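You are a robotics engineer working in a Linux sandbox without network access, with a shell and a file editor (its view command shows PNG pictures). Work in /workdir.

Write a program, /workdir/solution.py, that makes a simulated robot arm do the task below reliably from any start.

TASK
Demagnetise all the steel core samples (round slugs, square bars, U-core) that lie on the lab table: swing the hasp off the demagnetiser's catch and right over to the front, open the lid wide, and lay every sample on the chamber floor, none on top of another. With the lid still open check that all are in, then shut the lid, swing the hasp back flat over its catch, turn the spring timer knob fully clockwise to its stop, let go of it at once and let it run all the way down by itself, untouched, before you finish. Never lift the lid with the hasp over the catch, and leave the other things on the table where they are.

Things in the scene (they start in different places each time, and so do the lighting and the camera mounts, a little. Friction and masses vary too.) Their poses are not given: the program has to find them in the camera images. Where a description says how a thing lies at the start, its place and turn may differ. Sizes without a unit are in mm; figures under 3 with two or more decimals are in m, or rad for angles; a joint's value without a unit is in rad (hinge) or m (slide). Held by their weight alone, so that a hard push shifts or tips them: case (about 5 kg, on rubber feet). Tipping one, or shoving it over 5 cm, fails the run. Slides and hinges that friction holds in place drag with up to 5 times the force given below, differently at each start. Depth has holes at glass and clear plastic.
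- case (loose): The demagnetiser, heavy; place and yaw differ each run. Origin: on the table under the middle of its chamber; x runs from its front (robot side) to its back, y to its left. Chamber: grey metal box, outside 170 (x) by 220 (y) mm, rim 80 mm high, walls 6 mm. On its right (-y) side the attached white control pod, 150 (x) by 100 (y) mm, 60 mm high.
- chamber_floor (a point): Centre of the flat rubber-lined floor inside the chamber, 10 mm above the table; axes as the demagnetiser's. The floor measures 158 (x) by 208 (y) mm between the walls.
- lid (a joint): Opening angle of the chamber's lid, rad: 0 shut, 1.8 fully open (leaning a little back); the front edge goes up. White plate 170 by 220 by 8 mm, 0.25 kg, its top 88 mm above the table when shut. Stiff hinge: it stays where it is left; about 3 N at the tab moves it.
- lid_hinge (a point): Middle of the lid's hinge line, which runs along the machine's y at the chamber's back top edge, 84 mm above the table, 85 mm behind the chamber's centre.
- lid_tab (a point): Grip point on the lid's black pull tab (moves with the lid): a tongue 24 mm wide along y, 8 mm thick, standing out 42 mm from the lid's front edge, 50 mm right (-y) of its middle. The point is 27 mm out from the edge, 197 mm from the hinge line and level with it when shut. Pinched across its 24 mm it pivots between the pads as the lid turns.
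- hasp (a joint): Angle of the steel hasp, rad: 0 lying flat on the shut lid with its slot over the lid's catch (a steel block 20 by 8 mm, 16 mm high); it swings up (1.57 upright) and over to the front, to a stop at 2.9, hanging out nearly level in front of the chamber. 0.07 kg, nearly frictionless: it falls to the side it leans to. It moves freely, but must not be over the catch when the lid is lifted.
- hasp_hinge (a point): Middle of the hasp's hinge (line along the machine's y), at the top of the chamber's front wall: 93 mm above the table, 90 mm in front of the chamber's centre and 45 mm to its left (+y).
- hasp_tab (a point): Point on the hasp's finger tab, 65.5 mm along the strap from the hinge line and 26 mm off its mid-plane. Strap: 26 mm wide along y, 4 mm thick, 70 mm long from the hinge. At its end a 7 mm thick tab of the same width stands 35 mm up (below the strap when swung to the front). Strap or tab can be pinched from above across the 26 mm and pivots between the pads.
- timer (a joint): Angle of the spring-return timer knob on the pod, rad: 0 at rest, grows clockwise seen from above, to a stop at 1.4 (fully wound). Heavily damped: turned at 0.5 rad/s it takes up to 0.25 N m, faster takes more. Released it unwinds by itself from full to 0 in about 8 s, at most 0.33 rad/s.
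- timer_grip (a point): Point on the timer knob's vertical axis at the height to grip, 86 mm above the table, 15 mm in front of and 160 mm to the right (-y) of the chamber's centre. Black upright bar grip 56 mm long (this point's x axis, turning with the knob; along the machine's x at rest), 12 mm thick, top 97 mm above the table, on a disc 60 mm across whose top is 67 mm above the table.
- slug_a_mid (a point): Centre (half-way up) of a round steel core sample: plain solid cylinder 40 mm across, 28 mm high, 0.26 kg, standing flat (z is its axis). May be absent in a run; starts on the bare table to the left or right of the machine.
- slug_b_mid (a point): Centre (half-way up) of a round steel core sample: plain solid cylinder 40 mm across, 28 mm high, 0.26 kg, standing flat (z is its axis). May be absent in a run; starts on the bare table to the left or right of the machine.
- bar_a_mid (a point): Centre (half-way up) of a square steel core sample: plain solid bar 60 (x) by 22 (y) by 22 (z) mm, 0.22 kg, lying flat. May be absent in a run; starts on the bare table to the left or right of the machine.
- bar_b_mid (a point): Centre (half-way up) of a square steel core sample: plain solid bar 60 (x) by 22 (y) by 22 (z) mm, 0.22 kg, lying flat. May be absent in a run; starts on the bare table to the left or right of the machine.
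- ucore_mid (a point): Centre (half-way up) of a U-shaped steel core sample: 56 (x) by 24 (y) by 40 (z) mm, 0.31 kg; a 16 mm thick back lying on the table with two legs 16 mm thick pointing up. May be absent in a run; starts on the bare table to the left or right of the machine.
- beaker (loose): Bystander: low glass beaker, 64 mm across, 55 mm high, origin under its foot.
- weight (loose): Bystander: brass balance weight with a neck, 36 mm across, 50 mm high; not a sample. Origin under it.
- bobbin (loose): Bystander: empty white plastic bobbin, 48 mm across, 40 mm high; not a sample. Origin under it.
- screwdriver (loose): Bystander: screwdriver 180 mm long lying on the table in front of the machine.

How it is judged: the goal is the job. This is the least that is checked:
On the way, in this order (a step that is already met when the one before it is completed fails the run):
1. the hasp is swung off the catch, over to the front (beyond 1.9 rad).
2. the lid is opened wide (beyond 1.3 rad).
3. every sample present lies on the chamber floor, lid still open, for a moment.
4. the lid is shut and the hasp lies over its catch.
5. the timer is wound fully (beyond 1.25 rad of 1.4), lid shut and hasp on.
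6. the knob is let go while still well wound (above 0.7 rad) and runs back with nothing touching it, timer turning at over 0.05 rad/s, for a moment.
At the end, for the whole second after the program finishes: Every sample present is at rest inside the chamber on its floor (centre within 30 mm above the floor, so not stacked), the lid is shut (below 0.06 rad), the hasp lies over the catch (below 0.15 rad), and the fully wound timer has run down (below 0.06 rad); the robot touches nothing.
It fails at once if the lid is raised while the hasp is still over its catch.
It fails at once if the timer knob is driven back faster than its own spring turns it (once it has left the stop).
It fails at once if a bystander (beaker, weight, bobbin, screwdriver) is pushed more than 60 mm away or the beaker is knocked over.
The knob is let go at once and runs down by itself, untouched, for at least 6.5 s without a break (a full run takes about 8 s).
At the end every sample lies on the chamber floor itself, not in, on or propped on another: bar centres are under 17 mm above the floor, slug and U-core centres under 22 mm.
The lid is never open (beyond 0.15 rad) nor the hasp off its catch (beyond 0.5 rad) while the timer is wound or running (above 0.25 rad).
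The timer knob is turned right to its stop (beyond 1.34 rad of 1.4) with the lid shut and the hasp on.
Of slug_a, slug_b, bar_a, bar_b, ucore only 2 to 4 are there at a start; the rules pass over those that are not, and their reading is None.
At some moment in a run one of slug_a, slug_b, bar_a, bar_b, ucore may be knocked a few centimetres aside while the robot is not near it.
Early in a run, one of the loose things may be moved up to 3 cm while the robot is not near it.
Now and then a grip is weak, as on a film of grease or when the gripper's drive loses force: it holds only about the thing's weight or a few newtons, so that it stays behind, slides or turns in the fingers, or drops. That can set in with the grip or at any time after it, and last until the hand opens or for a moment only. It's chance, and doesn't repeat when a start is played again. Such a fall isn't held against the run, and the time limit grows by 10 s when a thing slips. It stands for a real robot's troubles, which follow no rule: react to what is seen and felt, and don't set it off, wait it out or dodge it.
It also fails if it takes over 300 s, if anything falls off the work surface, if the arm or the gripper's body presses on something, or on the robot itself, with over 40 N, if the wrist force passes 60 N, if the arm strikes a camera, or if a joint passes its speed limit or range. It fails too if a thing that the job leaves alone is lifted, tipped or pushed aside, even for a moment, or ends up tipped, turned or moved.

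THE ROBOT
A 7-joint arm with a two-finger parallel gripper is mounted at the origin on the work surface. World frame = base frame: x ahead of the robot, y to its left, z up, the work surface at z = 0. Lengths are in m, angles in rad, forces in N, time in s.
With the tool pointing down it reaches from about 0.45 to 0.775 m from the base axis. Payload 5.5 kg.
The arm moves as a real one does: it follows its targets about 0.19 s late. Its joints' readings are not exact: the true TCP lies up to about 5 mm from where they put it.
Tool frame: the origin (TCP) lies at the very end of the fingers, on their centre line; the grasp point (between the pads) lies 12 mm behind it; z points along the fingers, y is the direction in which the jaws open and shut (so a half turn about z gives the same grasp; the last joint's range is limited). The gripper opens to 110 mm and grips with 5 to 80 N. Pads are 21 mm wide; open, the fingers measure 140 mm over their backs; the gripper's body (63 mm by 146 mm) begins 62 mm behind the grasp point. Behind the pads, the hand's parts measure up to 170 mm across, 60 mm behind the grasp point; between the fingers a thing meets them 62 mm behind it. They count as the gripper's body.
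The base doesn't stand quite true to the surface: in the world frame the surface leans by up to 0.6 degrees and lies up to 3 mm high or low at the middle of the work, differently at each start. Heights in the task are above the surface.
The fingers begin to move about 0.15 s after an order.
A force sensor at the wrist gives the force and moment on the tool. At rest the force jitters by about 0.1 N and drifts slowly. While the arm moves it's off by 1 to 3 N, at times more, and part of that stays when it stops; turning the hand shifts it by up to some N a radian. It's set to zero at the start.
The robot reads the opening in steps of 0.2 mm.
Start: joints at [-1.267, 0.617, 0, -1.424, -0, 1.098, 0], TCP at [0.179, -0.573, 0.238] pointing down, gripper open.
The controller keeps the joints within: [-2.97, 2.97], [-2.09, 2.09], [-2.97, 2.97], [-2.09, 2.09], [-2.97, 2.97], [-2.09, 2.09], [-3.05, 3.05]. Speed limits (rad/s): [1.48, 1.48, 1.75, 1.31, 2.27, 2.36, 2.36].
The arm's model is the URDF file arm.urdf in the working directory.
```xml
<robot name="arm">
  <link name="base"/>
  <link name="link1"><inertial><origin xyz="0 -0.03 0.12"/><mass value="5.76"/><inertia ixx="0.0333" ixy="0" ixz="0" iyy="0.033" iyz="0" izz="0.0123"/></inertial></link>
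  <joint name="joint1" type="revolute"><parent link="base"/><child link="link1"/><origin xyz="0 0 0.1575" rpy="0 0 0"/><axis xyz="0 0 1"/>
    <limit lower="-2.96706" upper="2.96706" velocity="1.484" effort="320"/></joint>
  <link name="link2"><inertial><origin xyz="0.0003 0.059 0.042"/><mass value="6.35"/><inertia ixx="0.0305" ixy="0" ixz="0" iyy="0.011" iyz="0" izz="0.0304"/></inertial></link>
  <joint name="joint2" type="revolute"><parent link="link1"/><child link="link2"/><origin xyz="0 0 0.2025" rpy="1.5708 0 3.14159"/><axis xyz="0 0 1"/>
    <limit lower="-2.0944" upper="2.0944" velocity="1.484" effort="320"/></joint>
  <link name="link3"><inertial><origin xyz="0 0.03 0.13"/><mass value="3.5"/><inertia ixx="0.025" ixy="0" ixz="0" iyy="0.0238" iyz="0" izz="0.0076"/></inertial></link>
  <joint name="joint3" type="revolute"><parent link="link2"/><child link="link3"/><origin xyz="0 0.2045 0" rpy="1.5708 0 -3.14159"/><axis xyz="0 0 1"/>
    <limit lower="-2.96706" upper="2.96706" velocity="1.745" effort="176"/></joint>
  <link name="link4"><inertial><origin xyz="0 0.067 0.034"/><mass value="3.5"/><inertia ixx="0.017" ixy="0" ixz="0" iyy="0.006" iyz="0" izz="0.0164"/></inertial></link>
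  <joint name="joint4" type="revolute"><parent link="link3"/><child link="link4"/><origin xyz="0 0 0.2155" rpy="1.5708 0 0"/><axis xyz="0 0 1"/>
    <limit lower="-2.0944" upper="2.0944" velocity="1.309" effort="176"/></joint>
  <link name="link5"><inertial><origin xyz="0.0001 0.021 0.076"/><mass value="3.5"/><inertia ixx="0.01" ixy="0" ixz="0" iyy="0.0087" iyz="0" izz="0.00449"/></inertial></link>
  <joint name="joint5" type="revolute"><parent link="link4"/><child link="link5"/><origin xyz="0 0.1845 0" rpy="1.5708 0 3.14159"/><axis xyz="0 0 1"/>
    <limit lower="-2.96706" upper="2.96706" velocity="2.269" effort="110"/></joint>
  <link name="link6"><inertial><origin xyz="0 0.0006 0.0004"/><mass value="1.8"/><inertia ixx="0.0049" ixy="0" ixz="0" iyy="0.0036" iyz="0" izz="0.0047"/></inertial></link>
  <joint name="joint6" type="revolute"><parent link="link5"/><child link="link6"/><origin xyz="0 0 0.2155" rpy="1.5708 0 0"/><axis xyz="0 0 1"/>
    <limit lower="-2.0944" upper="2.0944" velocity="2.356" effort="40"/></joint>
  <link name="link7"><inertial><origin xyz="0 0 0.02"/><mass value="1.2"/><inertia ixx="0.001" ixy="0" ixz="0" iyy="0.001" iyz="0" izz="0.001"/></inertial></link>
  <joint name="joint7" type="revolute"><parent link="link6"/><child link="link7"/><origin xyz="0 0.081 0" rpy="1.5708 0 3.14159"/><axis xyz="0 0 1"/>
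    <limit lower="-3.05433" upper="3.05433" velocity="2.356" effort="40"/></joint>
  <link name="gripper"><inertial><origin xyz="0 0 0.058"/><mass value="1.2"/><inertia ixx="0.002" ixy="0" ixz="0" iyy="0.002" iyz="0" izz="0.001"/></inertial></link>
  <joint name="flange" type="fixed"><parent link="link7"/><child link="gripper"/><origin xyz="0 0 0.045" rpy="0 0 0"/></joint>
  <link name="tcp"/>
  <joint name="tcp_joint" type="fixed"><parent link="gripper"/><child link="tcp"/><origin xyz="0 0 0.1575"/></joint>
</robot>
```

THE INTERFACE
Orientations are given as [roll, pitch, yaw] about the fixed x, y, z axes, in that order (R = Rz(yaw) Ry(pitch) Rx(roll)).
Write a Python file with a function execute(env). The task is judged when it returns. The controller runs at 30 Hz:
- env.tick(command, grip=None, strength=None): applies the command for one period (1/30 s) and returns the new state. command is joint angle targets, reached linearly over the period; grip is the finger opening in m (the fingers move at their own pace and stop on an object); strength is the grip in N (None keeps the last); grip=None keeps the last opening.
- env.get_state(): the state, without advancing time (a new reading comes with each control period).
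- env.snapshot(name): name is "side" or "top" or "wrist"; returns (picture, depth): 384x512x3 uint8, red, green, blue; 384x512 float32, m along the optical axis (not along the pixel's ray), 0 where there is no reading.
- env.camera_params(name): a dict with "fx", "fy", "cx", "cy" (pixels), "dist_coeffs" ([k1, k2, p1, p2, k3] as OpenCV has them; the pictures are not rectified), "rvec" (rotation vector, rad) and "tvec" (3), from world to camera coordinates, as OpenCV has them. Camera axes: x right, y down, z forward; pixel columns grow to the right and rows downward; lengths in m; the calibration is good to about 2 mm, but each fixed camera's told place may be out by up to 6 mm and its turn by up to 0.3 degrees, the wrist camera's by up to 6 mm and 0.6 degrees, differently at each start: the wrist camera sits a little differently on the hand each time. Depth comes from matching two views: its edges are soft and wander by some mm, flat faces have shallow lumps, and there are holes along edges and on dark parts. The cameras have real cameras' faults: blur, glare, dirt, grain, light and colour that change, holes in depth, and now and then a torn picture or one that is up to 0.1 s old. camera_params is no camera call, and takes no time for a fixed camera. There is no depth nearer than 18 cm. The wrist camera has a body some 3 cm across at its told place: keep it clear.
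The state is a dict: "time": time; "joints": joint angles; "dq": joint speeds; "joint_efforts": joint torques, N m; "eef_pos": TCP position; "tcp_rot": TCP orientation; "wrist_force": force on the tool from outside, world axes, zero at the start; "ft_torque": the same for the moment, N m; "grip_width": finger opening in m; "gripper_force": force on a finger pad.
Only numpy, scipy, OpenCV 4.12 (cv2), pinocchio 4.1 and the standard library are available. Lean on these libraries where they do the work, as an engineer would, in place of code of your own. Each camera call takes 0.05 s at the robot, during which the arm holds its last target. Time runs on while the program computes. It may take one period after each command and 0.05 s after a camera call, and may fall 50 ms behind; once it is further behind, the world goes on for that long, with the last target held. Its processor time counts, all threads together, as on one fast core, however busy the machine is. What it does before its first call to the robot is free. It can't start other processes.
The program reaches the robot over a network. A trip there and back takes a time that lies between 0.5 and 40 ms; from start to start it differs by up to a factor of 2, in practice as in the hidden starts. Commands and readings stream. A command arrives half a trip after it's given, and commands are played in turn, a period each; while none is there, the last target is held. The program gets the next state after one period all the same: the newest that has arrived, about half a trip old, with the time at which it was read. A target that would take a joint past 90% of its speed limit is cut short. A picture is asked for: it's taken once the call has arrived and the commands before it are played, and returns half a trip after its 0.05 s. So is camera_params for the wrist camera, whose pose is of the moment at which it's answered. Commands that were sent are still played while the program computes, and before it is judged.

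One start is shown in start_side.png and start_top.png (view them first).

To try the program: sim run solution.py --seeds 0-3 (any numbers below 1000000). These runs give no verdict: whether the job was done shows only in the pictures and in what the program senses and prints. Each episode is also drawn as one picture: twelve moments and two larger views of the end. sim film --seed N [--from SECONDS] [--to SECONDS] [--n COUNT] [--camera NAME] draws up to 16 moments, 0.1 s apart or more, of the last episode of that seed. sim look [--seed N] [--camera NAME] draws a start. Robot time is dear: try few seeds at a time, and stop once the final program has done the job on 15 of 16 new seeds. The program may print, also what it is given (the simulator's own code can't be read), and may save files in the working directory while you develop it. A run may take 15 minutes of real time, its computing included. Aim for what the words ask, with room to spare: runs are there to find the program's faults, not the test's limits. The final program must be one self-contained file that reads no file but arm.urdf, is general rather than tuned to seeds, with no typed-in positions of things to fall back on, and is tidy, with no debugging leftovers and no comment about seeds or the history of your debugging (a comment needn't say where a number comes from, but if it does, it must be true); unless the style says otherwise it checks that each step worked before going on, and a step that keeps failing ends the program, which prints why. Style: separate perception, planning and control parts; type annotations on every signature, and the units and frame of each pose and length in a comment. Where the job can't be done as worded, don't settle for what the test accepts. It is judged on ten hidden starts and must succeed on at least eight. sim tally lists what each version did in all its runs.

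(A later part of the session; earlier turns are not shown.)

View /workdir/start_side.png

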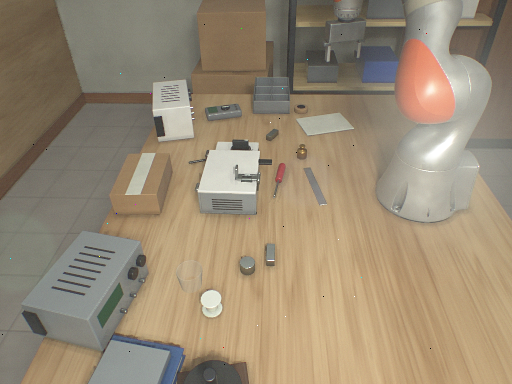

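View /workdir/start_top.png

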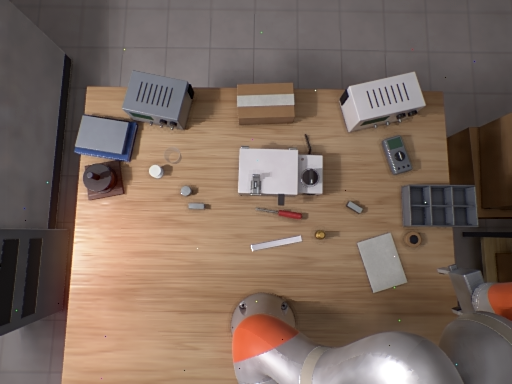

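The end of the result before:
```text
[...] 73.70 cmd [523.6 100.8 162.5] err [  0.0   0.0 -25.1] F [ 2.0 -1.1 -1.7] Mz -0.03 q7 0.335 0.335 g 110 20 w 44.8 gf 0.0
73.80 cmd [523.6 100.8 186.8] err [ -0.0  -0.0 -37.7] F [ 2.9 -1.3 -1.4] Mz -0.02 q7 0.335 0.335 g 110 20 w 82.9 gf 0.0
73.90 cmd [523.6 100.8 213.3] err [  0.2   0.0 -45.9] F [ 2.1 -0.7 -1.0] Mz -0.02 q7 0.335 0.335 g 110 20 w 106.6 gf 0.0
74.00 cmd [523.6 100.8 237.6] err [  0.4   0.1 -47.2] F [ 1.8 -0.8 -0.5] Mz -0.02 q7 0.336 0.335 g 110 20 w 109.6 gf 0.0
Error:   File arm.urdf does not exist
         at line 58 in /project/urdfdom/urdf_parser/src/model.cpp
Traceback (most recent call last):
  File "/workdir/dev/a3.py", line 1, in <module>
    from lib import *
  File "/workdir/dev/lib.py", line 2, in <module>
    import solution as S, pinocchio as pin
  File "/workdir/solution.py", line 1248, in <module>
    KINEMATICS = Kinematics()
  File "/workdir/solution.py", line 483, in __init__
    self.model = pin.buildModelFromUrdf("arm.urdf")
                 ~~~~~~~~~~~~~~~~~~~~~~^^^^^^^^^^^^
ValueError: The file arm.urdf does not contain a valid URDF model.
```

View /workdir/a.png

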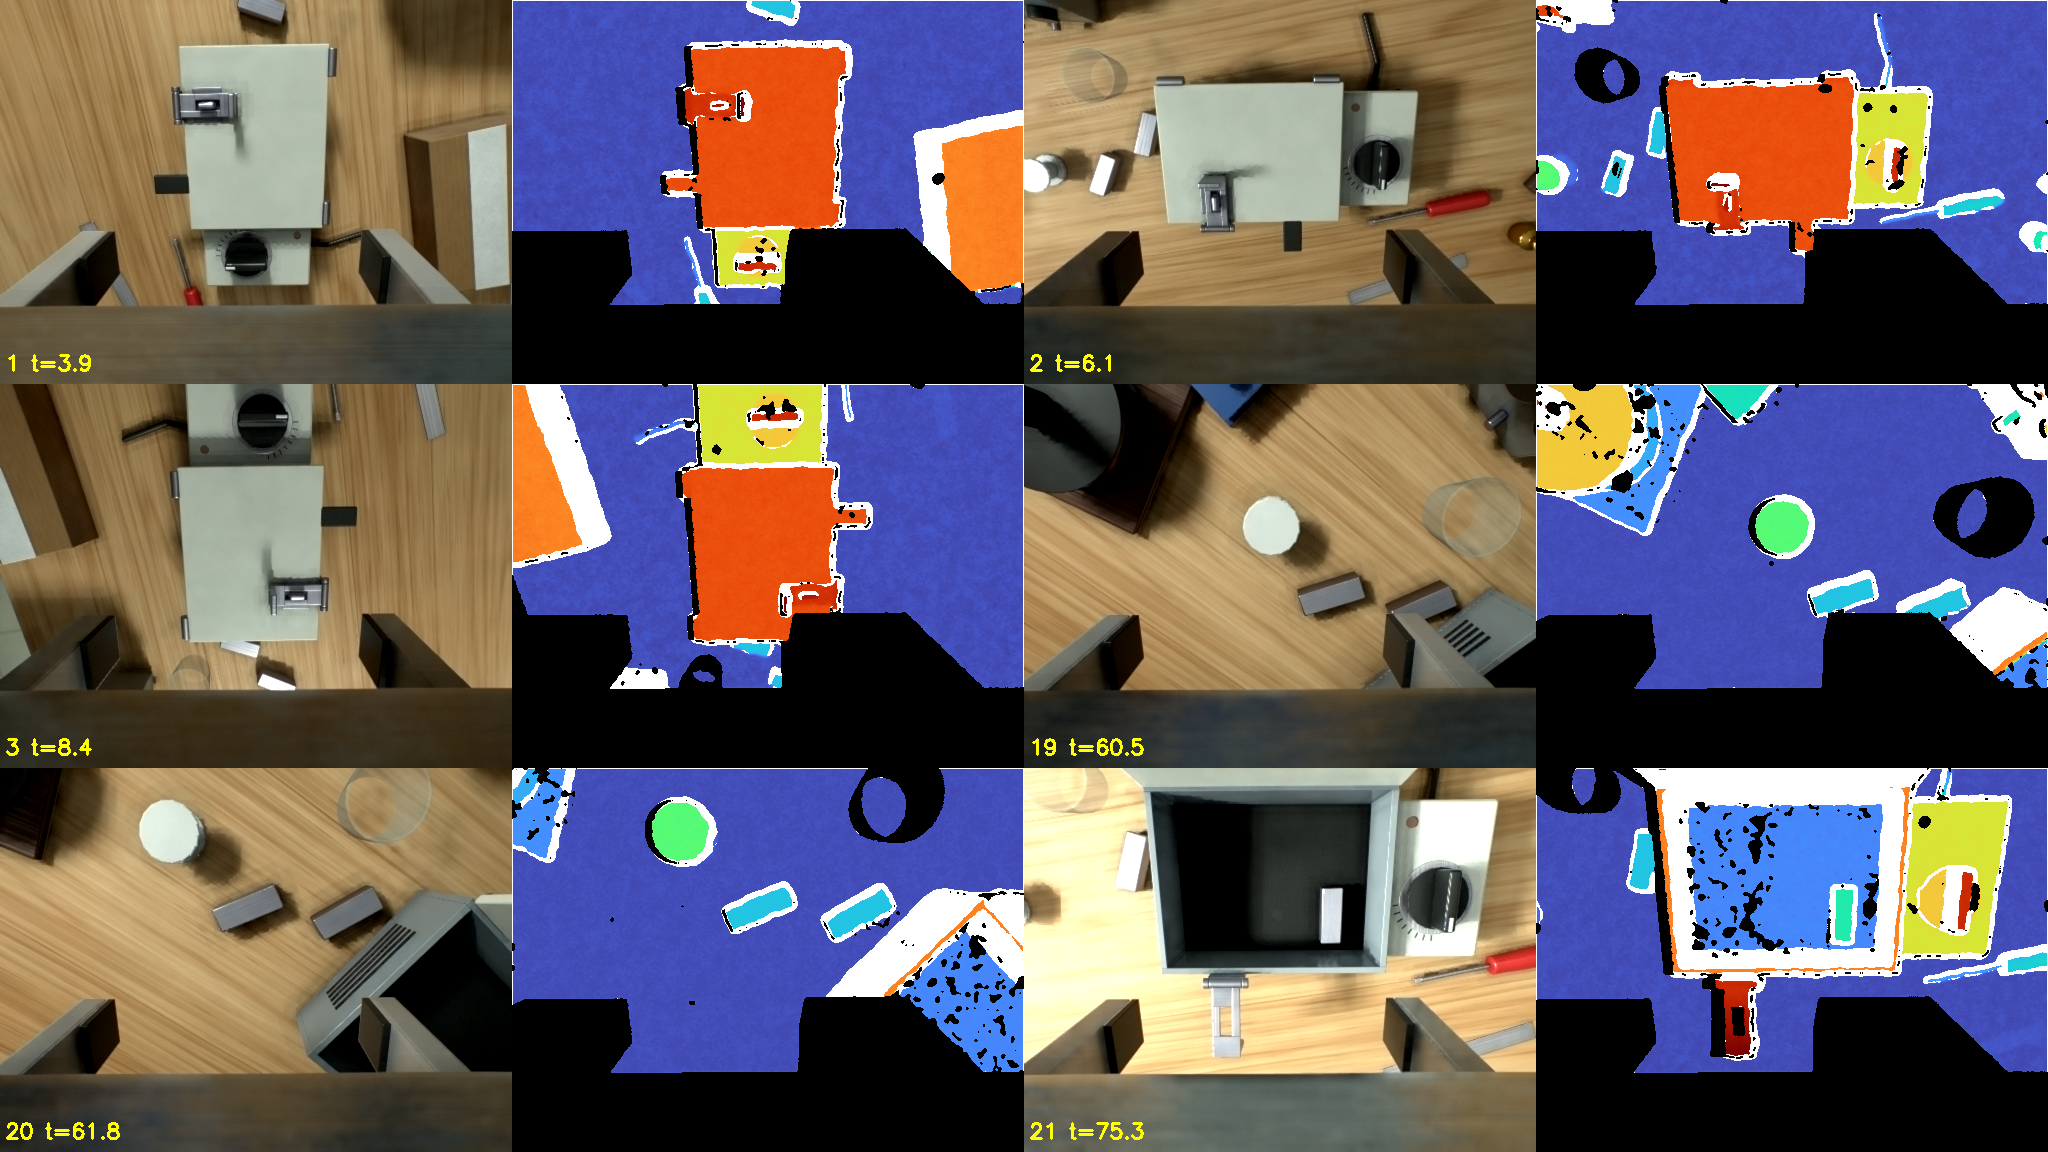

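```bash
cd /workdir; python3 dev/a3.py
```

```text
1 t=3.9 [0.57 0.14] -0.1571 (array([0.5777, 0.1423]), -0.1447) 0.0016
2 t=6.1 [0.5777 0.1423] -0.1447 (array([0.5707, 0.1589]), -0.1454) 0.0016
3 t=8.4 [0.5707 0.1589] -0.1454 (array([0.5715, 0.1565]), -0.1462) 0.0016
4 t=9.2 [0.5715 0.1565] -0.1462 (array([0.5719, 0.157 ]), -0.1464) 0.0016
5 t=11.4 [0.5719 0.157 ] -0.1464 (array([0.5711, 0.159 ]), -0.1456) 0.0016
6 t=13.6 [0.5711 0.159 ] -0.1456 (array([0.5693, 0.1583]), -0.144) 0.0016
7 t=15.9 [0.5693 0.1583] -0.1440 (array([0.5697, 0.158 ]), -0.143) 0.0012
8 t=20.6 [0.5697 0.158 ] -0.1430 (array([0.569 , 0.1585]), -0.1446) 0.0051
9 t=29.5 [0.569  0.1585] -0.1446 (array([0.5688, 0.1586]), -0.1434) 0.0051
10 t=41.5 [0.5688 0.1586] -0.1434 (array([0.5703, 0.1569]), -0.1562) 0.0054
11 t=44.2 [0.5688 0.1586] -0.1434 None 0.0033
      [0.6079 0.6875] 56.3 11.6 h 67.1
      [0.5482 0.6508] 21.6 10.4 h 122.0
12 t=45.8 [0.5688 0.1586] -0.1434 None 0.0043
      [0.5845 0.4676] 40.6 37.5 h 40.4
      [0.5667 0.382 ] 52.9 14.5 h 22.3
13 t=47.4 [0.5688 0.1586] -0.1434 (array([0.5708, 0.1581]), -0.1536) 0.0051
      [0.7803 0.4615] 11.7 6.9 h 31.3
      [0.7704 0.3976] 17.1 11.0 h 92.5
      [0.6136 0.3026] 53.3 18.2 h 22.3
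      [0.7609 0.3567] 19.2 10.6 h 91.9
14 t=49.0 [0.5688 0.1586] -0.1434 (array([0.5706, 0.1555]), -0.15) 0.0054
15 t=50.5 [0.5688 0.1586] -0.1434 None 0.0051
      [ 0.4576 -0.2649] 22.7 20.0 h 16.4
      [ 0.4446 -0.2494] 19.5 9.2 h 40.5
      [ 0.4713 -0.2791] 15.9 12.7 h 40.4
      [ 0.7998 -0.5045] 29.3 9.7 h 34.2
16 t=52.0 [0.5688 0.1586] -0.1434 None 0.0042
      [ 0.7855 -0.4444] 8.1 7.2 h 34.9
      [ 0.4424 -0.2502] 16.3 11.5 h 40.3
      [ 0.4541 -0.2626] 15.8 12.4 h 16.2
      [ 0.4696 -0.2788] 18.3 11.6 h 40.2
      [ 0.6676 -0.5319] 141.0 73.0 h 35.0
      [ 0.7312 -0.5017] 17.6 4.5 h 34.1
      [ 0.4895 -0.4283] 31.7 29.5 h 28.4
17 t=53.6 [0.5688 0.1586] -0.1434 None 0.0032
      [ 0.5287 -0.7249] 12.8 10.0 h 50.7
      [ 0.4624 -0.6389] 8.9 6.5 h 51.6
      [ 0.4639 -0.7234] 9.0 8.3 h 51.8
      [ 0.3332 -0.5833] 52.3 51.7 h 20.6
      [ 0.4308 -0.8102] 9.2 7.9 h 57.1
18 t=57.6 [0.5688 0.1586] -0.1434 (array([0.5705, 0.1578]), -0.1474) 0.0052
      [0.6117 0.3019] 58.1 22.8 h 22.3
      [0.5632 0.3819] 64.7 24.4 h 22.2
      [ 0.4294 -0.0139] 18.8 6.4 h 14.4
19 t=60.5 [0.5705 0.1578] -0.1474 None 0.0033
      [0.5852 0.6059] 15.4 8.4 h 17.4
      [0.7643 0.3774] 11.9 5.6 h 31.0
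      [0.5537 0.593 ] 40.4 10.8 h 17.4
      [0.5831 0.4667] 43.9 41.5 h 40.3
20 t=61.8 [0.5705 0.1578] -0.1474 (array([0.5565, 0.1623]), -0.1491) 0.0038
      [0.5835 0.4662] 44.1 42.3 h 40.4
      [0.5666 0.3813] 57.8 18.8 h 22.2
      [0.6113 0.304 ] 57.4 20.4 h 22.3
21 t=75.3 [0.5705 0.1578] -0.1474 (array([0.5701, 0.1561]), -0.1452) 0.0051
      [0.6117 0.302 ] 58.1 22.9 h 22.3
      [ 0.4293 -0.0185] 21.8 6.1 h 14.5
22 t=77.4 [0.5701 0.1561] -0.1452 (array([0.5715, 0.1569]), -0.1421) 0.0042
      [0.5835 0.4656] 44.1 41.7 h 40.4
      [0.612  0.3035] 56.7 19.1 h 22.2
lid 1.69885948350242 0.08255393505566054
0.088 0 [(np.float64(-84.5), np.int64(46)), (np.float64(-83.5), np.int64(70)), (np.float64(-82.5), np.int64(49)), (np.float64(82.5), np.int64(63)), (np.float64(83.5), np.int64(118)), (np.float64(84.5), np.int64(42))]
0.088 1 [(np.float64(-109.5), np.int64(70)), (np.float64(-108.5), np.int64(91)), (np.float64(-107.5), np.int64(41)), (np.float64(107.5), np.int64(96)), (np.float64(108.5), np.int64(119))]
0.06 0 [(np.float64(-73.5), np.int64(45)), (np.float64(-72.5), np.int64(27)), (np.float64(72.5), np.int64(46)), (np.float64(73.5), np.int64(56))]
0.06 1 [(np.float64(-208.5), np.int64(28)), (np.float64(-207.5), np.int64(63)), (np.float64(-206.5), np.int64(64)), (np.float64(-205.5), np.int64(28))]
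(array([-0.0154, -0.1602]), 0.027392636230012344, 0.054791152954101564, 0.013695488929748536)
```

```bash
cd /workdir; cat > dev/ed1.py <<'EOF'
import re
s=open('solution.py').read()
def rep(a,b):
    global s
    assert s.count(a)==1,(s.count(a),a); s=s.replace(a,b)
def span(a,b,new):
    global s
    assert s.count(a)==1,a
    i=s.index(a); j=s.index(b,i); s=s[:i]+new+s[j:]

rep('''    lean: float  # rad of outward hand tilt per rad of opening, to stay within reach
''','''    wide: float  # rad: how far to open it, just short of its stop
''')
span('LID = Flap(','\n\n@dataclass(frozen=True)\nclass Shape','''LID = Flap("lid", (0.085, -0.050, 0.084), -1.0, 0.197, 0.0, 0.024, 70.0, 1.77, 0.40)
HASP = Flap("hasp", (-0.090, 0.045, 0.093), 1.0, 0.0655, 0.026, 0.026, 14.0, 2.84, 0.85)
''')
rep('''SHAPES = (SLUG, BAR, UCORE,
          Shape("U-core on its side", 0.056, 0.040, 0.024),
          Shape("slug on its side", 0.036, 0.030, 0.040),
''','''TIPPED_SLUG = Shape("slug on its side", 0.036, 0.030, 0.040)  # what shows of it from above
SHAPES = (SLUG, BAR, UCORE, TIPPED_SLUG,
          Shape("U-core on its side", 0.056, 0.040, 0.024),
''')
rep('''KNOB_RUN_TIME = 8.0  # s
''','''KNOB_RUN_TIME, KNOB_RUN_RATE = 8.0, 0.33  # s for a full run; rad/s at most
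BEAKER_RADIUS, BEAKER_HEIGHT = 0.032, 0.055
''')
rep('''    known: bool = True  # False: only a steel face was seen, in no resting pose
''','''    known: bool = True  # False: only a grey face was seen, in no resting pose

    @property
    def laid(self) -> bool:
        """Whether it lies properly on what is under it."""
        return self.known and self.shape.lying

    def distance(self, other: Sample) -> float:
        """Distance (m) between the two middles, seen from above."""
        return float(np.linalg.norm(self.place.xy - other.place.xy))

    def apart(self, points: Array) -> Array:
        """Those of the points (m, level) that are not on this piece."""
        half = np.array([self.shape.length, self.shape.width]) / 2
        xy = self.place.local(points[:, :2])
        gap = np.linalg.norm(xy, axis=1) - half[0] if self.shape.round else box_distance(xy, half)
        return points[gap > 0.006]
''')

span('def steel_faces(','# ======================================================================================\n# Planning','''def opened(mask: Array, size: int) -> Array:
    """A pixel mask without its specks and lines thinner than size."""
    return cv2.morphologyEx(mask.astype(np.uint8), cv2.MORPH_OPEN, np.ones((size, size))) > 0


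def grown(mask: Array, size: int) -> Array:
    """A pixel mask dilated with a square of a size."""
    return cv2.dilate(mask.astype(np.uint8), np.ones((size, size))) > 0


def hidden_by_hand(view: View) -> Array:
    """Mask of the pixels that the open hand blinds, at the bottom of a wrist view."""
    blind = opened(np.isnan(view.points[..., 2]), 15)
    blind[:np.flatnonzero(blind.mean(axis=1) < 0.3).max(initial=3) - 3] = False
    return blind


def ground_height(points: Array, machine: Placement) -> Array:
    """Height (m) of the table, the chamber's floor or the pod under points (m, level);
    NaN for points on the other parts of the open machine."""
    local = machine.local(points)
    xy, z = local[..., :2], local[..., 2]
    chamber, pod = box_distance(xy, CHAMBER_HALF), box_distance(xy - POD_CENTRE, POD_HALF)
    knob = box_distance(xy - KNOB_GRIP[:2], np.array([KNOB_RADIUS, KNOB_THICKNESS / 2]))
    flaps = (z > 0.065) & (np.abs(xy[..., 1]) < CHAMBER_HALF[1] + 0.01) & (chamber < 0.09)
    return np.select([box_distance(xy, FLOOR_HALF) < -0.003, (chamber < 0.004) | (knob < 0.005),
                      pod < 0.004, flaps], [FLOOR_Z, np.nan, POD_Z, np.nan], 0.0)


def grey_faces(view: View, ground: Array) -> list[Array]:
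    """Points (m, level) of each grey upward face that stands above the ground (m, per pixel)
    and is seen whole."""
    z = view.points[..., 2].astype(np.float32)
    tops = opened(view.upward & (z > ground + 0.011), 3)
    glare = np.isnan(z) & (view.colour.min(axis=-1) > 200)  # leaves holes in bright steel
    bridges = glare & (cv2.morphologyEx(tops.astype(np.uint8), cv2.MORPH_CLOSE, np.ones((25, 25))) > 0)
    labels, count = ndimage.label(tops | bridges)
    unseen = hidden_by_hand(view)
    unseen[0] = unseen[:, [0, -1]] = True
    cut = np.unique(labels[grown(unseen, 9)])
    saturation = cv2.cvtColor(cv2.blur(view.colour, (3, 3)), cv2.COLOR_RGB2HSV)[..., 1]
    faces = []
    for label, box in enumerate(ndimage.find_objects(labels, count), start=1):
        box = tuple(slice(max(s.start - 4, 0), s.stop + 4) for s in box)
        core = (labels[box] == label) & tops[box]
        if label in cut or core.sum() < 25 or np.median(saturation[box][core]) > 130:
            continue
        # Smoothing ate into the face's rim: take back the pixels beside it at its height.
        beside = cv2.dilate(np.where(core, z[box], np.float32(0)), np.ones((9, 9)))
        faces.append(view.points[box][core | ((beside > 0) & (np.abs(z[box] - beside) < 0.005))])
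    return faces


def join_legs(faces: list[Array]) -> list[Array]:
    """Faces (m, level) with the two legs and the valley of an upright U-core made one."""
    def middle(face: Array) -> Array:
        """A face's middle (m, level x, y)."""
        return face[:, :2].mean(axis=0)

    for first, second in combinations([f for f in faces if outline(f[:, :2])[2] < 0.034], 2):
        level = abs(np.median(first[:, 2]) - np.median(second[:, 2])) < 0.003
        if level and abs(np.linalg.norm(middle(first) - middle(second)) - 0.040) < 0.006:
            both = np.vstack([first, second])
            return [both] + [f for f in faces if np.linalg.norm(middle(f) - middle(both)) > 0.027]
    return faces


def find_samples(view: View, machine: Placement) -> list[Sample]:
    """The steel pieces on the table, on the pod and in the open chamber.

    Grey faces of a sample's size that match no resting pose come back as not known.
    """
    samples = []
    for face in join_legs(grey_faces(view, ground_height(view.points, machine))):
        middle, yaw, length, width = outline(face[:, :2])
        base = float(ground_height(np.array([*middle, 0.0]), machine))
        low, top = np.percentile(face[:, 2], [25, 75])
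        height, flat = float(top) - base, top - low < 0.0028
        misfits = [max(abs(length - s.length) / 0.008, abs(width - s.width) / 0.007,
                       abs(height - s.height) / 0.003, 2.0 * (flat == (s is TIPPED_SLUG)))
                   for s in SHAPES]
        shape, place = SHAPES[int(np.argmin(misfits))], Placement(middle, yaw, view.table)
        if min(misfits) < 1:
            samples.append(Sample(shape, place, base))
        elif 0.020 < length < 0.070 and 0.014 < width < 0.044 and 0.018 < height < 0.085:
            samples.append(Sample(Shape("piece lying askew", length, width, height), place, base,
                                  known=False))
    return samples


def standing_things(view: View, machine: Placement) -> Array:
    """Top points (m, level) of all that stands on the table, the pod or the chamber's floor."""
    z = np.nan_to_num(view.points[..., 2]).astype(np.float32)
    crest = z > cv2.dilate(z, np.ones((5, 5))) - 0.006  # not the soft slopes under edges
    points = view.points[(view.upward | (crest & grown(view.upward, 9))) & (z > 0.007)]
    return points[points[:, 2] > ground_height(points, machine) + 0.007]


def glass(view: View, machine: Placement) -> Array:
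    """Top points (m, level) of the beaker, which shows as a round hole in the depth."""
    holes = opened(np.isnan(view.points[..., 2]) & ~hidden_by_hand(view), 3)
    eye, tops = view.table.level(view.camera.translation), [np.zeros((0, 3))]
    for contour in cv2.findContours(holes.astype(np.uint8), cv2.RETR_EXTERNAL,
                                    cv2.CHAIN_APPROX_NONE)[0]:
        if cv2.contourArea(contour) < 0.75 * cv2.contourArea(cv2.convexHull(contour)):
            continue
        rays = view.rays[contour[:, 0, 1], contour[:, 0, 0]]
        middle, _, length, width = outline(
            eye[:2] + rays[:, :2] / rays[:, 2:] * (BEAKER_HEIGHT / 2 - eye[2]))
        on_table = ground_height(np.array([*middle, 0.0]), machine) == 0
        if on_table and abs(width - 2 * BEAKER_RADIUS) < 0.012 and length < 0.11:
            disc = middle + disc_points(BEAKER_RADIUS + 0.003, 0.002)
            tops.append(np.column_stack([disc, np.full(len(disc), BEAKER_HEIGHT)]))
    return np.vstack(tops)


''')
rep('from itertools import product','from itertools import combinations, product')
rep('from dataclasses import dataclass, replace','from dataclasses import dataclass, replace')
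rep('''    face = cv2.morphologyEx((np.abs(z - height) < 0.004).astype(np.uint8), cv2.MORPH_OPEN,
                            np.ones((5, 5)))
    rim = (face > 0) & (cv2.erode(face, np.ones((3, 3))) == 0)
''','''    face = opened(np.abs(z - height) < 0.004, 5)
    rim = face & grown(~face, 3)
''')
# move point-grid helpers up to the shared helpers
i=s.index('def box_points('); j=s.index('def machine_points('); blk=s[i:j]; s=s[:i]+s[j:]
rep('@dataclass(frozen=True)\nclass Table:',blk+'@dataclass(frozen=True)\nclass Table:')
i=s.index('def opened('); j=s.index('def hidden_by_hand('); blk=s[i:j]; s=s[:i]+s[j:]
rep('def fit_table(',blk+'def fit_table(')

span('def pinch_pose(','def machine_points(','''def pinch_pose(machine: Placement, flap: Flap, angle: float) -> Pose:
    """TCP pose (world) that has a flap's tab between the pads at an opening angle (rad).

    The hand leans only as far as it must to keep the wrist within reach.
    """
    radii = np.array([np.linalg.norm(machine.level(flap.tab(a))[:2]) for a in (0.0, flap.wide)])
    tilts = np.arcsin((radii - radii.clip(0.45, 0.73)) / WRIST_LENGTH)
    tilt = np.interp(angle, [0.0, flap.wide], tilts)
    return backed(machine.hand(flap.tab(angle), tilt=tilt), -PAD_DEPTH)


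''')
rep('FULL_OPENING = 0.110\n','FULL_OPENING = 0.110\nWRIST_LENGTH = 0.2715  # from the grasp point to the wrist\'s centre\n')
rep('''    body = max(0.073, opening / 2 + 0.030)
    return [(np.vstack([finger, -finger]), 0.0),
            (box_points([-0.0315, -body], [0.0315, body], 0.010), 0.072),
''','''    carriers = np.array([0.016, opening / 2 + 0.030])  # the blocks the fingers are fixed to
    return [(np.vstack([finger, -finger]), 0.0),
            (box_points(-carriers, carriers, 0.008), 0.060),
            (box_points([-0.0315, -0.073], [0.0315, 0.073], 0.010), 0.073),  # body
''')
span('@dataclass(frozen=True)\nclass Grasp:','RELEASE_SLACK =','''@dataclass(frozen=True)
class Grasp:
    """How the hand takes hold of a sample."""

    sample: Sample
    offset: Array  # m, the sample's frame: TCP from its middle
    yaw: float  # rad, the sample's frame: the hand once the jaws have squared the sample ...
    skew: float  # rad: ... and how far the hand is turned from that on the way in
    height: float  # m: TCP above the sample's underside
    span: float  # m: the sample across the jaws
    opening: float  # m: the jaws on the way in
    room: float  # m: the hand's clearance

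    @property
    def pose(self) -> Pose:
        """TCP pose, world."""
        return self.sample.place.hand([*self.offset, self.sample.base + self.height],
                                      self.yaw + self.skew)

    @property
    def load(self) -> Part:
        """The held sample as a part of the hand."""
        shape = self.sample.shape
        half = np.array([shape.length, shape.width]) / 2
        xy = disc_points(half[0], 0.005) if shape.round else box_points(-half, half, 0.005)
        return (xy - self.offset) @ rot2(self.yaw), -self.height


def can_turn_to(place: Placement, yaw: float) -> bool:
    """Whether the last joint lets the hand take a yaw (rad, the place's frame) there."""
    return abs(wrap(place.yaw + yaw - np.arctan2(place.xy[1], place.xy[0]))) < MAX_TWIST


def plan_grasp(sample: Sample, obstacles: Obstacles, camera: Array, machine: Placement) -> Grasp:
    """The best grasp: enough room first, then square, central, deep and with little turning."""
    shape, place = sample.shape, sample.place
    deep = max(0.006, shape.height - (0.034 if sample.known else 0.022))  # m
    best = (-np.inf, None)
    for degrees in range(0, 360, 10):
        yaw = np.radians(degrees if shape.round else 90 * round(degrees / 90))
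        skew = np.radians(degrees) - yaw
        lengthwise = not shape.round and abs(np.sin(yaw)) > 0.5
        if abs(skew) > np.radians(11 if lengthwise else 21) or not can_turn_to(place, yaw + skew):
            continue
        span, extent = (shape.length, shape.width) if lengthwise else (shape.width, shape.length)
        shifts = np.linspace(-1, 1, 9) * (0.004 if shape.round else 0.28 * extent)  # m
        offsets = np.outer(shifts, rot2(yaw)[:, 0])
        across = span / np.cos(skew) + 2 * FINGER_HALF_WIDTH * np.tan(abs(skew))
        for rise, slack in product((0.0, 0.002, 0.0045), (0.020, 0.014, 0.009)):  # m
            rooms = obstacles.clearance(hand_parts(across + slack, camera), place.level(offsets),
                                        sample.base + deep + rise, place.yaw + yaw + skew)
            scores = (2 * np.minimum(rooms, 0.006) + 0.4 * np.minimum(rooms, 0.016) + 0.3 * slack
                      - 0.15 * rise - 0.25 * np.abs(shifts) - 0.01 * abs(skew) - 0.002 * lengthwise
                      - 0.0004 * abs(wrap(place.yaw + yaw - machine.yaw)))
            i = int(np.argmax(scores))
            if scores[i] > best[0]:
                best = (scores[i], Grasp(sample, offsets[i], yaw, skew, deep + rise, span,
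                                         across + slack, float(rooms[i])))
    return best[1]


def plan_topple(sample: Sample, obstacles: Obstacles, camera: Array) -> tuple[Pose, Pose]:
    """Start and end (TCP, world) of a push with shut fingers that lays down a piece which
    stands on end, towards the side with the most room."""
    shape, place = sample.shape, sample.place
    z = sample.base + 0.7 * shape.height
    reach = shape.width / 2 + FINGER_THICKNESS + 0.008  # m from its middle, at the start
    yaws = np.pi / 2 * np.arange(0, 4, 1 if shape.length == shape.width else 2)
    best = (-np.inf, None)
    for yaw, side in product([y for y in yaws if can_turn_to(place, y)], (1, -1)):
        ends = np.outer([-reach, -reach + 0.038], side * rot2(yaw)[:, 1])  # m, its frame
        fallen = box_points([-shape.length / 2, 0.0], [shape.length / 2, shape.height + 0.015], 0.005)
        hand = obstacles.clearance(hand_parts(0.0, camera), place.level(ends), z, place.yaw + yaw)
        bed = obstacles.clearance([(side * fallen, 0.008)], place.xy[None], sample.base, place.yaw + yaw)
        score = min(hand.min(), 0.006) * 10 + min(bed[0], 0.03)
        if hand.min() > 0.003 and score > best[0]:
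            best = (score, tuple(place.hand([*end, z], yaw) for end in ends))
    if best[1] is None:
        raise JobError(f"there is no room to lay down the {shape.name}")
    return best[1]


''')
rep('''    def halt(self) -> None:
        """Take the target back to where the lagging arm really is."""
        path = between(self.target, self.pose)
''','''    def halt(self) -> None:
        """Take the target back to just short of where the lagging arm really is."""
        lead = self.target.translation - self.pose.translation
        short = self.pose.translation - 0.001 * lead / max(np.linalg.norm(lead), 0.0005)
        path = between(self.target, Pose(self.pose.rotation, short))
''')
rep("self.progress(path, 0.05)","self.progress(path, 0.0)")
rep('''        """Lower the TCP by up to depth (m) at speed (m/s) until something holds it up with a
        force (N).  Returns the TCP pose (world) at that moment, None if nothing did."""
        start = self.target
        self.tare()
''','''        """Lower the TCP by up to depth (m) at speed (m/s) until something holds it up with a
        force (N).  Returns the TCP pose (world) at that moment, None if nothing did."""
        start = self.target
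''')
rep('''        self.arm.settle()
        touched = self.arm.feel_down(0.026, 0.008, 3.0)
''','''        self.arm.settle()
        self.arm.tare()
        touched = self.arm.feel_down(0.024, 0.006, 3.0)
''')
rep("raised(spot, 0.013)","raised(spot, 0.012)")
rep('''        self.tall = np.zeros((0, 3))  # m, level: tall things seen on the table
        self.contents = np.zeros((0, 3))  # m, level: tops of what lies in the chamber
''','''        self.clutter = np.zeros((0, 3))  # m, level: tops of the tall things and the beaker
        self.contents = np.zeros((0, 3))  # m, level: tops of what lies in the chamber
        self.dropped = False  # whether a sample has slipped, and so may lie anyhow
''')
rep("self.tall, *more","self.clutter, *more")
rep("the tall things and more","the clutter and more")
rep('''        self.arm.set_jaws(FULL_OPENING)
        route = [goal]
        if self.lid > 0.2:
            route = plan_route(self.arm.target, goal, self.parts(FULL_OPENING),
                               self.obstacles(), self.machine)
''','''        route = [goal]
        if self.lid > 0.2:
            route = plan_route(self.arm.target, goal, self.parts(self.arm.opening),
                               self.obstacles(), self.machine)
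''')
rep('''            if machine is not None:
                self.machine = machine
                return view
''','''            if machine is not None:
                # The thin rim places it less well than the lid did: heed only a real shift.
                shifted = np.linalg.norm(machine.xy - self.machine.xy) > 0.005
                self.machine = machine if shut or shifted else replace(self.machine, table=view.table)
                return view
''')
span('        for s in arm.progress(path, 0.5 + abs','    def set_hasp(','''        drags = []  # N: force against the motion
        for s in arm.progress(path, 0.5 + abs(end - start) / flap.rate):
            if abs(arm.width - flap.width) > 0.005:
                self.say(f"the {flap.name} slipped from the fingers")
                break
            if np.linalg.norm(arm.force) > arm.SWING_LIMIT:
                self.say(f"the {flap.name} does not go further")
                arm.halt()
                break
            angle = start + s * (end - start)
            ahead = machine.pose.rotation @ (flap.tab(angle + 0.01) - flap.tab(angle - 0.01))
            ahead *= np.sign(end - start) / np.linalg.norm(ahead)
            drags.append(-arm.force @ ahead)
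            arm.give_way(free=ahead)
            arm.tick(arm.yielded(path(s)))
        else:
            if seat:  # the tab creeps in the pads, so the last bit is done by feel
                arm.settle()
                arm.feel_down(0.016, 0.005, np.median(drags[len(drags) // 2:]) + 8.0)
        arm.settle()
        arm.set_jaws(flap.width + 0.026)
        arm.await_jaws()
        arm.move(backed(arm.target, 0.07))

''')
rep('''    def swing(self, flap: Flap, start: float, end: float) -> None:
        """Pinch a flap's tab at one angle, lead it to another (rad) and let go."""''','''    def swing(self, flap: Flap, start: float, end: float, seat: bool = False) -> None:
        """Pinch a flap's tab at one angle, lead it to another (rad), press it down onto its
        seat if asked to, and let go."""''')
rep("    YIELD = ","    SWING_LIMIT = 35.0  # N: and the swing of a flap at this one\n    YIELD = ")
rep("HASP_OPEN if opened else 0.03","HASP.wide if opened else 0.04")
span('''            if self.lid > 0.2:
                above = backed''','        raise JobError("the lid will not','''            self.swing(LID, self.lid, LID.wide if opened else 0.02, seat=not opened)
            self.check_lid()
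            if (self.lid > 1.64) if opened else (self.lid < 0.02):
                return
''')
span('    # ---- samples ---','KINEMATICS = Kinematics()','''    # ---- samples ----------------------------------------------------------------------
    def survey(self) -> list[Sample]:
        """Sweep the camera over the table within reach; the steel pieces seen on it."""
        bearings = np.radians(np.arange(-60, 53, 16))
        if to_polar(self.arm.target)[1] > 0:
            bearings = bearings[::-1]
        found, clutter = [], []
        for bearing in bearings:
            self.go(from_polar([0.60, bearing, HIGH_Z, np.pi / 2, 0.0, 0.0]))
            view = self.look()
            things = standing_things(view, self.machine)
            tall = (things[:, 2] > 0.065) & (ground_height(things, self.machine) == 0)
            clutter += [things[tall], glass(view, self.machine)]
            found += [s for s in find_samples(view, self.machine) if s.base == 0]
        self.clutter = np.vstack(clutter)
        samples: list[Sample] = []
        for sample in sorted(found, key=lambda s: not s.known):
            reachable = 0.42 < np.linalg.norm(sample.place.xy) < 0.80
            if reachable and all(sample.distance(s) > (0.020 if sample.known else 0.032)
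                                 for s in samples):
                samples.append(sample)
        self.say("on the table: " + (", ".join(s.shape.name for s in samples) or "nothing"))
        return samples

    def inspect(self, expected: int) -> tuple[list[Sample], View]:
        """The pieces in the open chamber and on the pod, and the view that shows them.

        If they are not the expected number, all laid down, it looks from other places too,
        since glare may spoil one view.
        """
        looks = []
        for y in (0.0, -0.05, 0.03):  # m, machine
            view = self.close_up(y)
            pieces = [s for s in find_samples(view, self.machine) if s.base > 0]
            looks.append((pieces, view))
            if len(pieces) >= expected and all(s.known for s in pieces):
                break
        pieces, view = max(looks, key=lambda look: (sum(s.known for s in look[0]), -len(look[0])))
        things = np.vstack([standing_things(v, self.machine) for _, v in looks])
        self.contents = things[ground_height(things, self.machine) > 0]
        self.say("in the machine: " + (", ".join(s.shape.name for s in pieces) or "nothing"))
        return pieces, view

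    def find_again(self, sample: Sample) -> Optional[tuple[Sample, View]]:
        """Look closely where a piece was seen; it may have been knocked aside since."""
        obstacles, askew = self.obstacles(), None
        for aside in (0.0, 0.06, -0.06):  # rad round the base, to get out of glare
            (x, y), near = sample.place.xy, sample
            radius, bearing = np.hypot(x, y) - 0.03, np.arctan2(y, x) + aside
            xy = radius * rot2(bearing)[:, :1].T
            z = next((z for z in (0.19, 0.23, 0.27) if obstacles.clearance(
                self.parts(FULL_OPENING), xy, z - 0.01, bearing)[0] > 0.02), 0.32)
            self.go(within_reach(from_polar([radius, bearing, z, 0.0, 0.0, 0.0])))
            view = self.look()
            seen = sorted((s for s in find_samples(view, self.machine)
                           if s.base == 0 and s.distance(near) < 0.08), key=near.distance)
            known = [s for s in seen if s.known]
            if known and known[0].distance(near) < 0.03:
                return known[0], view
            if seen and not seen[0].known and seen[0].distance(near) < 0.03:
                askew = askew or (seen[0], view)
            elif known:
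                sample = known[0]
        return askew if self.dropped else None

    def approach(self, low: Pose, opening: float, top: float, obstacles: Obstacles) -> bool:
        """Bring the jaws, at an opening (m), down to a TCP pose (world) beside a piece whose
        top is so much (m) higher.  False if they met something."""
        arm = self.arm
        arm.set_jaws(opening)
        above = raised(low, top + 0.006)
        hover = raised(low, max(self.CARRY_Z - low.translation[2], top + 0.03))
        for pose in plan_route(arm.target, hover, self.parts(opening), obstacles, self.machine):
            arm.move(pose)
        arm.await_jaws()
        arm.move(above, 0.20)
        arm.tare()
        if not arm.move(low, 0.025, until=lambda: arm.force[2] > 7):
            arm.halt()
            self.say("the fingers met something on the way down")
            return False
        arm.settle()
        return True

    def withdraw(self) -> None:
        """Lift the hand straight up, clear of the machine."""
        here = self.arm.target
        self.arm.move(raised(here, max(self.CARRY_Z + 0.01 - here.translation[2], 0.0)), 0.20)

    def surroundings(self, sample: Sample, view: View) -> Obstacles:
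        """The map of all but the sample itself, brought up to date with a view."""
        return self.obstacles(sample.apart(standing_things(view, self.machine)),
                              glass(view, self.machine))

    def topple(self, sample: Sample, view: View) -> None:
        """Push over a piece that stands on end."""
        around = self.surroundings(sample, view)
        start, end = plan_topple(sample, around, self.mount.translation)
        self.say(f"laying down the {sample.shape.name}")
        if self.approach(start, 0.0, 0.3 * sample.shape.height, around):
            if not self.arm.move(end, 0.02, until=lambda: np.linalg.norm(self.arm.force) > 10):
                self.arm.halt()
        self.withdraw()

    def transfer(self, sample: Sample, view: View) -> bool:
        """Pick up a sample shown in a view and lay it in the chamber.  False if that failed."""
        arm, name, camera = self.arm, sample.shape.name, self.mount.translation
        around = self.surroundings(sample, view)
        grasp = plan_grasp(sample, around, camera, self.machine)
        if grasp.room < 0.003:
            self.say(f"no room to grasp the {name}")
            return False
        drop_off = plan_drop_off(grasp, self.obstacles(sample.apart(self.contents)), camera,
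                                 self.machine)
        self.say(f"picking the {name}, with {grasp.room * 1000:.0f} mm of room")
        if not self.approach(grasp.pose, grasp.opening, sample.shape.height - grasp.height, around):
            self.withdraw()
            return False
        arm.set_jaws(0.0, self.SAMPLE_GRIP)
        arm.await_jaws()
        held = arm.width  # m

        def lost() -> bool:
            """Whether the jaws have closed on nothing."""
            return arm.width < 0.012

        route = plan_route(raised(grasp.pose, self.CARRY_Z - sample.base),
                           raised(drop_off, self.CARRY_Z - FLOOR_Z),
                           self.parts(held) + [grasp.load], around, self.machine)
        carried = not lost() and all(arm.move(pose, 0.22, until=lost) for pose in route)
        if carried:
            arm.tare()
            # A sample that has slid in the fingers meets the floor early.
            if arm.move(raised(drop_off, 0.005), 0.10, until=lambda: lost() or arm.force[2] > 7):
                arm.settle()
                arm.tare()
                arm.feel_down(0.010, 0.005, 3.0)
            else:
                arm.halt()
            carried = not lost()
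        if carried:
            arm.set_jaws(min(arm.width, grasp.span) + RELEASE_SLACK)
            arm.await_jaws()
        else:
            self.say(f"the {name} slipped from the fingers")
            self.dropped = True
        self.withdraw()
        return carried

    def load_samples(self) -> None:
        """Bring all samples into the chamber.  Ends only when as many lie flat on its floor
        as were ever counted, and a last survey finds none left on the table."""
        waiting, surveyed = self.survey(), True
        total = sum(s.known for s in waiting)
        pieces, view = self.inspect(0)
        dismissed: list[Sample] = []  # grey things that proved not to be samples
        for _ in range(self.LOADING_STEPS):
            laid = sum(s.laid and s.base == FLOOR_Z for s in pieces)
            astray = [s for s in pieces if not (s.laid and s.base == FLOOR_Z)]
            if astray:
                seen = max(astray, key=lambda s: s.base + s.shape.height), view
            elif waiting:
                sample = min(waiting, key=lambda s: (not s.known, -np.linalg.norm(s.place.xy)))
                waiting = [s for s in waiting if s is not sample]
                seen = self.find_again(sample)
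                if seen is None:
                    dismissed.append(sample)
                    total -= sample.known and not self.dropped
                    continue
            elif not surveyed:
                waiting = [s for s in self.survey()
                           if s.known or all(s.distance(d) > 0.03 for d in dismissed)]
                total, surveyed = max(total, laid + sum(s.known for s in waiting)), True
                continue
            elif laid >= max(total, 1):
                self.say(f"all {laid} samples lie in the chamber")
                return
            else:
                raise JobError(f"only {laid} of {total} samples are in, and no other is to be seen")
            arrived = seen[0].shape.lying and self.transfer(*seen)
            if not seen[0].shape.lying:
                self.topple(*seen)
            pieces, view = self.inspect(laid + arrived)
            surveyed = False
        raise JobError("the samples cannot all be laid on the chamber's floor")

    # ---- timer ------------------------------------------------------------------------
    def wind_timer(self) -> bool:
        """Turn the knob clockwise and let go at once.  True if its stop was felt."""
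        arm, machine = self.arm, self.machine
        point = KNOB_GRIP - [0.0, 0.0, PAD_DEPTH - 0.002]  # m, machine
        grip = machine.hand(point)
        arm.set_jaws(KNOB_THICKNESS + 0.024)
        arm.move(backed(grip, 0.05))
        arm.move(grip, 0.10)
        arm.settle()
        arm.pinch(60.0)
        angle, at_stop = 0.0, False
        while angle < KNOB_STOP + 0.2 and not at_stop:
            rate = np.interp(angle, [0.0, 0.05, 1.25, 1.40], [0.15, 0.5, 0.5, 0.2])  # rad/s
            angle += rate * PERIOD
            arm.give_way()
            arm.tick(arm.yielded(machine.hand(point, -angle)))
            at_stop = angle > KNOB_STOP - 0.05 and arm.torque[2] > 0.55
        arm.set_jaws(KNOB_THICKNESS + 0.040)
        arm.wait(0.25)
        arm.move(raised(arm.target, 0.05))
        return at_stop

    def run_timer(self) -> None:
        """Wind the timer to its stop and watch it run down."""
        for _ in range(self.TRIES):
            self.close_up(y=-0.10)
            at_stop = self.wind_timer()
            released = self.arm.time - 0.7  # s: when the jaws opened
            self.go(self.machine.hand([-0.04, -0.14, 0.20], -0.7))
            angle = self.measure(knob_angle, self.look(), "timer knob")
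            running = self.arm.time - released
            wound = at_stop and angle > KNOB_STOP - KNOB_RUN_RATE * running - 0.05
            self.say(f"timer at {angle:.2f} rad after {running:.1f} s; "
                     f"its stop was {'felt' if at_stop else 'not felt'}")
            while angle > 0.04 or (wound and self.arm.time - released < KNOB_RUN_TIME + 1.0):
                if self.arm.time - released > 3 * KNOB_RUN_TIME:
                    raise JobError("the timer does not run down")
                self.arm.wait(0.5)
                angle = self.measure(knob_angle, self.look(), "timer knob")
            if wound:
                self.say(f"timer has run down to {angle:.2f} rad")
                self.arm.wait(1.0)
                return
        raise JobError("the timer cannot be wound to its stop")


''')
rep('''    CARRY_Z = 0.125''','''    LOADING_STEPS = 22
    SAMPLE_GRIP = 20.0  # N: ample for 3 N of steel, yet it lets go before the wrist is overloaded
    CARRY_Z = 0.125''')
open('solution.py','w').write(s)
EOF
python3 dev/ed1.py && cat > dev/a4.py <<'EOF'
from lib import *
import time
for n in sys.argv[1:]:
  R,view=load(n)
  for i in range(1,len(R['snaps'])):
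    if R['snaps'][i]['lid']<1: continue
    t=time.time();v,m=view(i);t1=time.time()
    ss=S.find_samples(v,m); g=S.glass(v,m); th=S.standing_things(v,m)
    print(i,'t=%.1f'%R['snaps'][i]['t'],[s.shape.name for s in ss],g.mean(0) if len(g) else '', '%.2f %.2f'%(t1-t,time.time()-t1))
    for fc in S.join_legs(S.grey_faces(v,S.ground_height(v.points,m))):
        o=S.outline(fc[:,:2]); 
        if np.linalg.norm(o[0])<.8: print('     ',o[0],'%.1f %.1f h %.1f iqr %.1f'%(o[2]*1e3,o[3]*1e3,np.percentile(fc[:,2],75)*1e3,np.ptp(np.percentile(fc[:,2],[25,75]))*1e3))
EOF
python3 dev/a4.py 47688
cat > dev/pack.py <<'EOF'
from lib import *
import itertools,time
T=S.Table(0,0,0); cam=np.array([-.072,-.008,-.135]); res=[]
for myaw,xy in ((0,(.6,0)),(-.2,(.57,.16)),(.2,(.65,-.05))):
  m=S.Placement(np.array(xy),myaw,T); M=m.level(S.machine_points(1.68))
  for lw in (0,1):
   for order in sorted(set(itertools.permutations('SSBBU',4))):
    if lw and order.count('B')==0: continue
    C=np.zeros((0,3)); out=[]; used=0
    for k in order:
        sh={'S':S.SLUG,'B':S.BAR,'U':S.UCORE}[k]; l=lw and k=='B' and not used; used|=l
        g=S.Grasp(S.Sample(sh,m,0),np.zeros(2),np.pi/2*l,0,.006,sh.length if l else sh.width,0,0)
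        ob=S.Obstacles(np.vstack([M,C]))
        try: p=S.plan_drop_off(g,ob,cam,m)
        except S.JobError: out.append('FAIL'); break
        pp=S.to_polar(p); yaw=pp[1]+pp[3]
        room=ob.clearance(S.hand_parts(g.span+S.RELEASE_SLACK,cam)+[g.load],p.translation[None,:2],.016,yaw)[0]
        half=np.array([sh.length,sh.width])/2+.001
        f=(S.disc_points(.021,.001) if sh.round else S.box_points(-half,half,.001))@S.rot2(g.yaw)@S.rot2(yaw).T+p.translation[:2]
        C=np.vstack([C,np.c_[f,np.full(len(f),.01+sh.height)]]); out.append((k,*(m.local(p.translation[:2])*1e3).round().astype(int).tolist(),round(np.degrees(S.wrap(yaw-myaw))),round(room*1e3)))
    if 'FAIL' in out or min(o[-1] for o in out)<8 or (myaw==0 and not lw and np.random.rand()<.2): print(myaw,lw,out)
EOF
time python3 dev/pack.py
```

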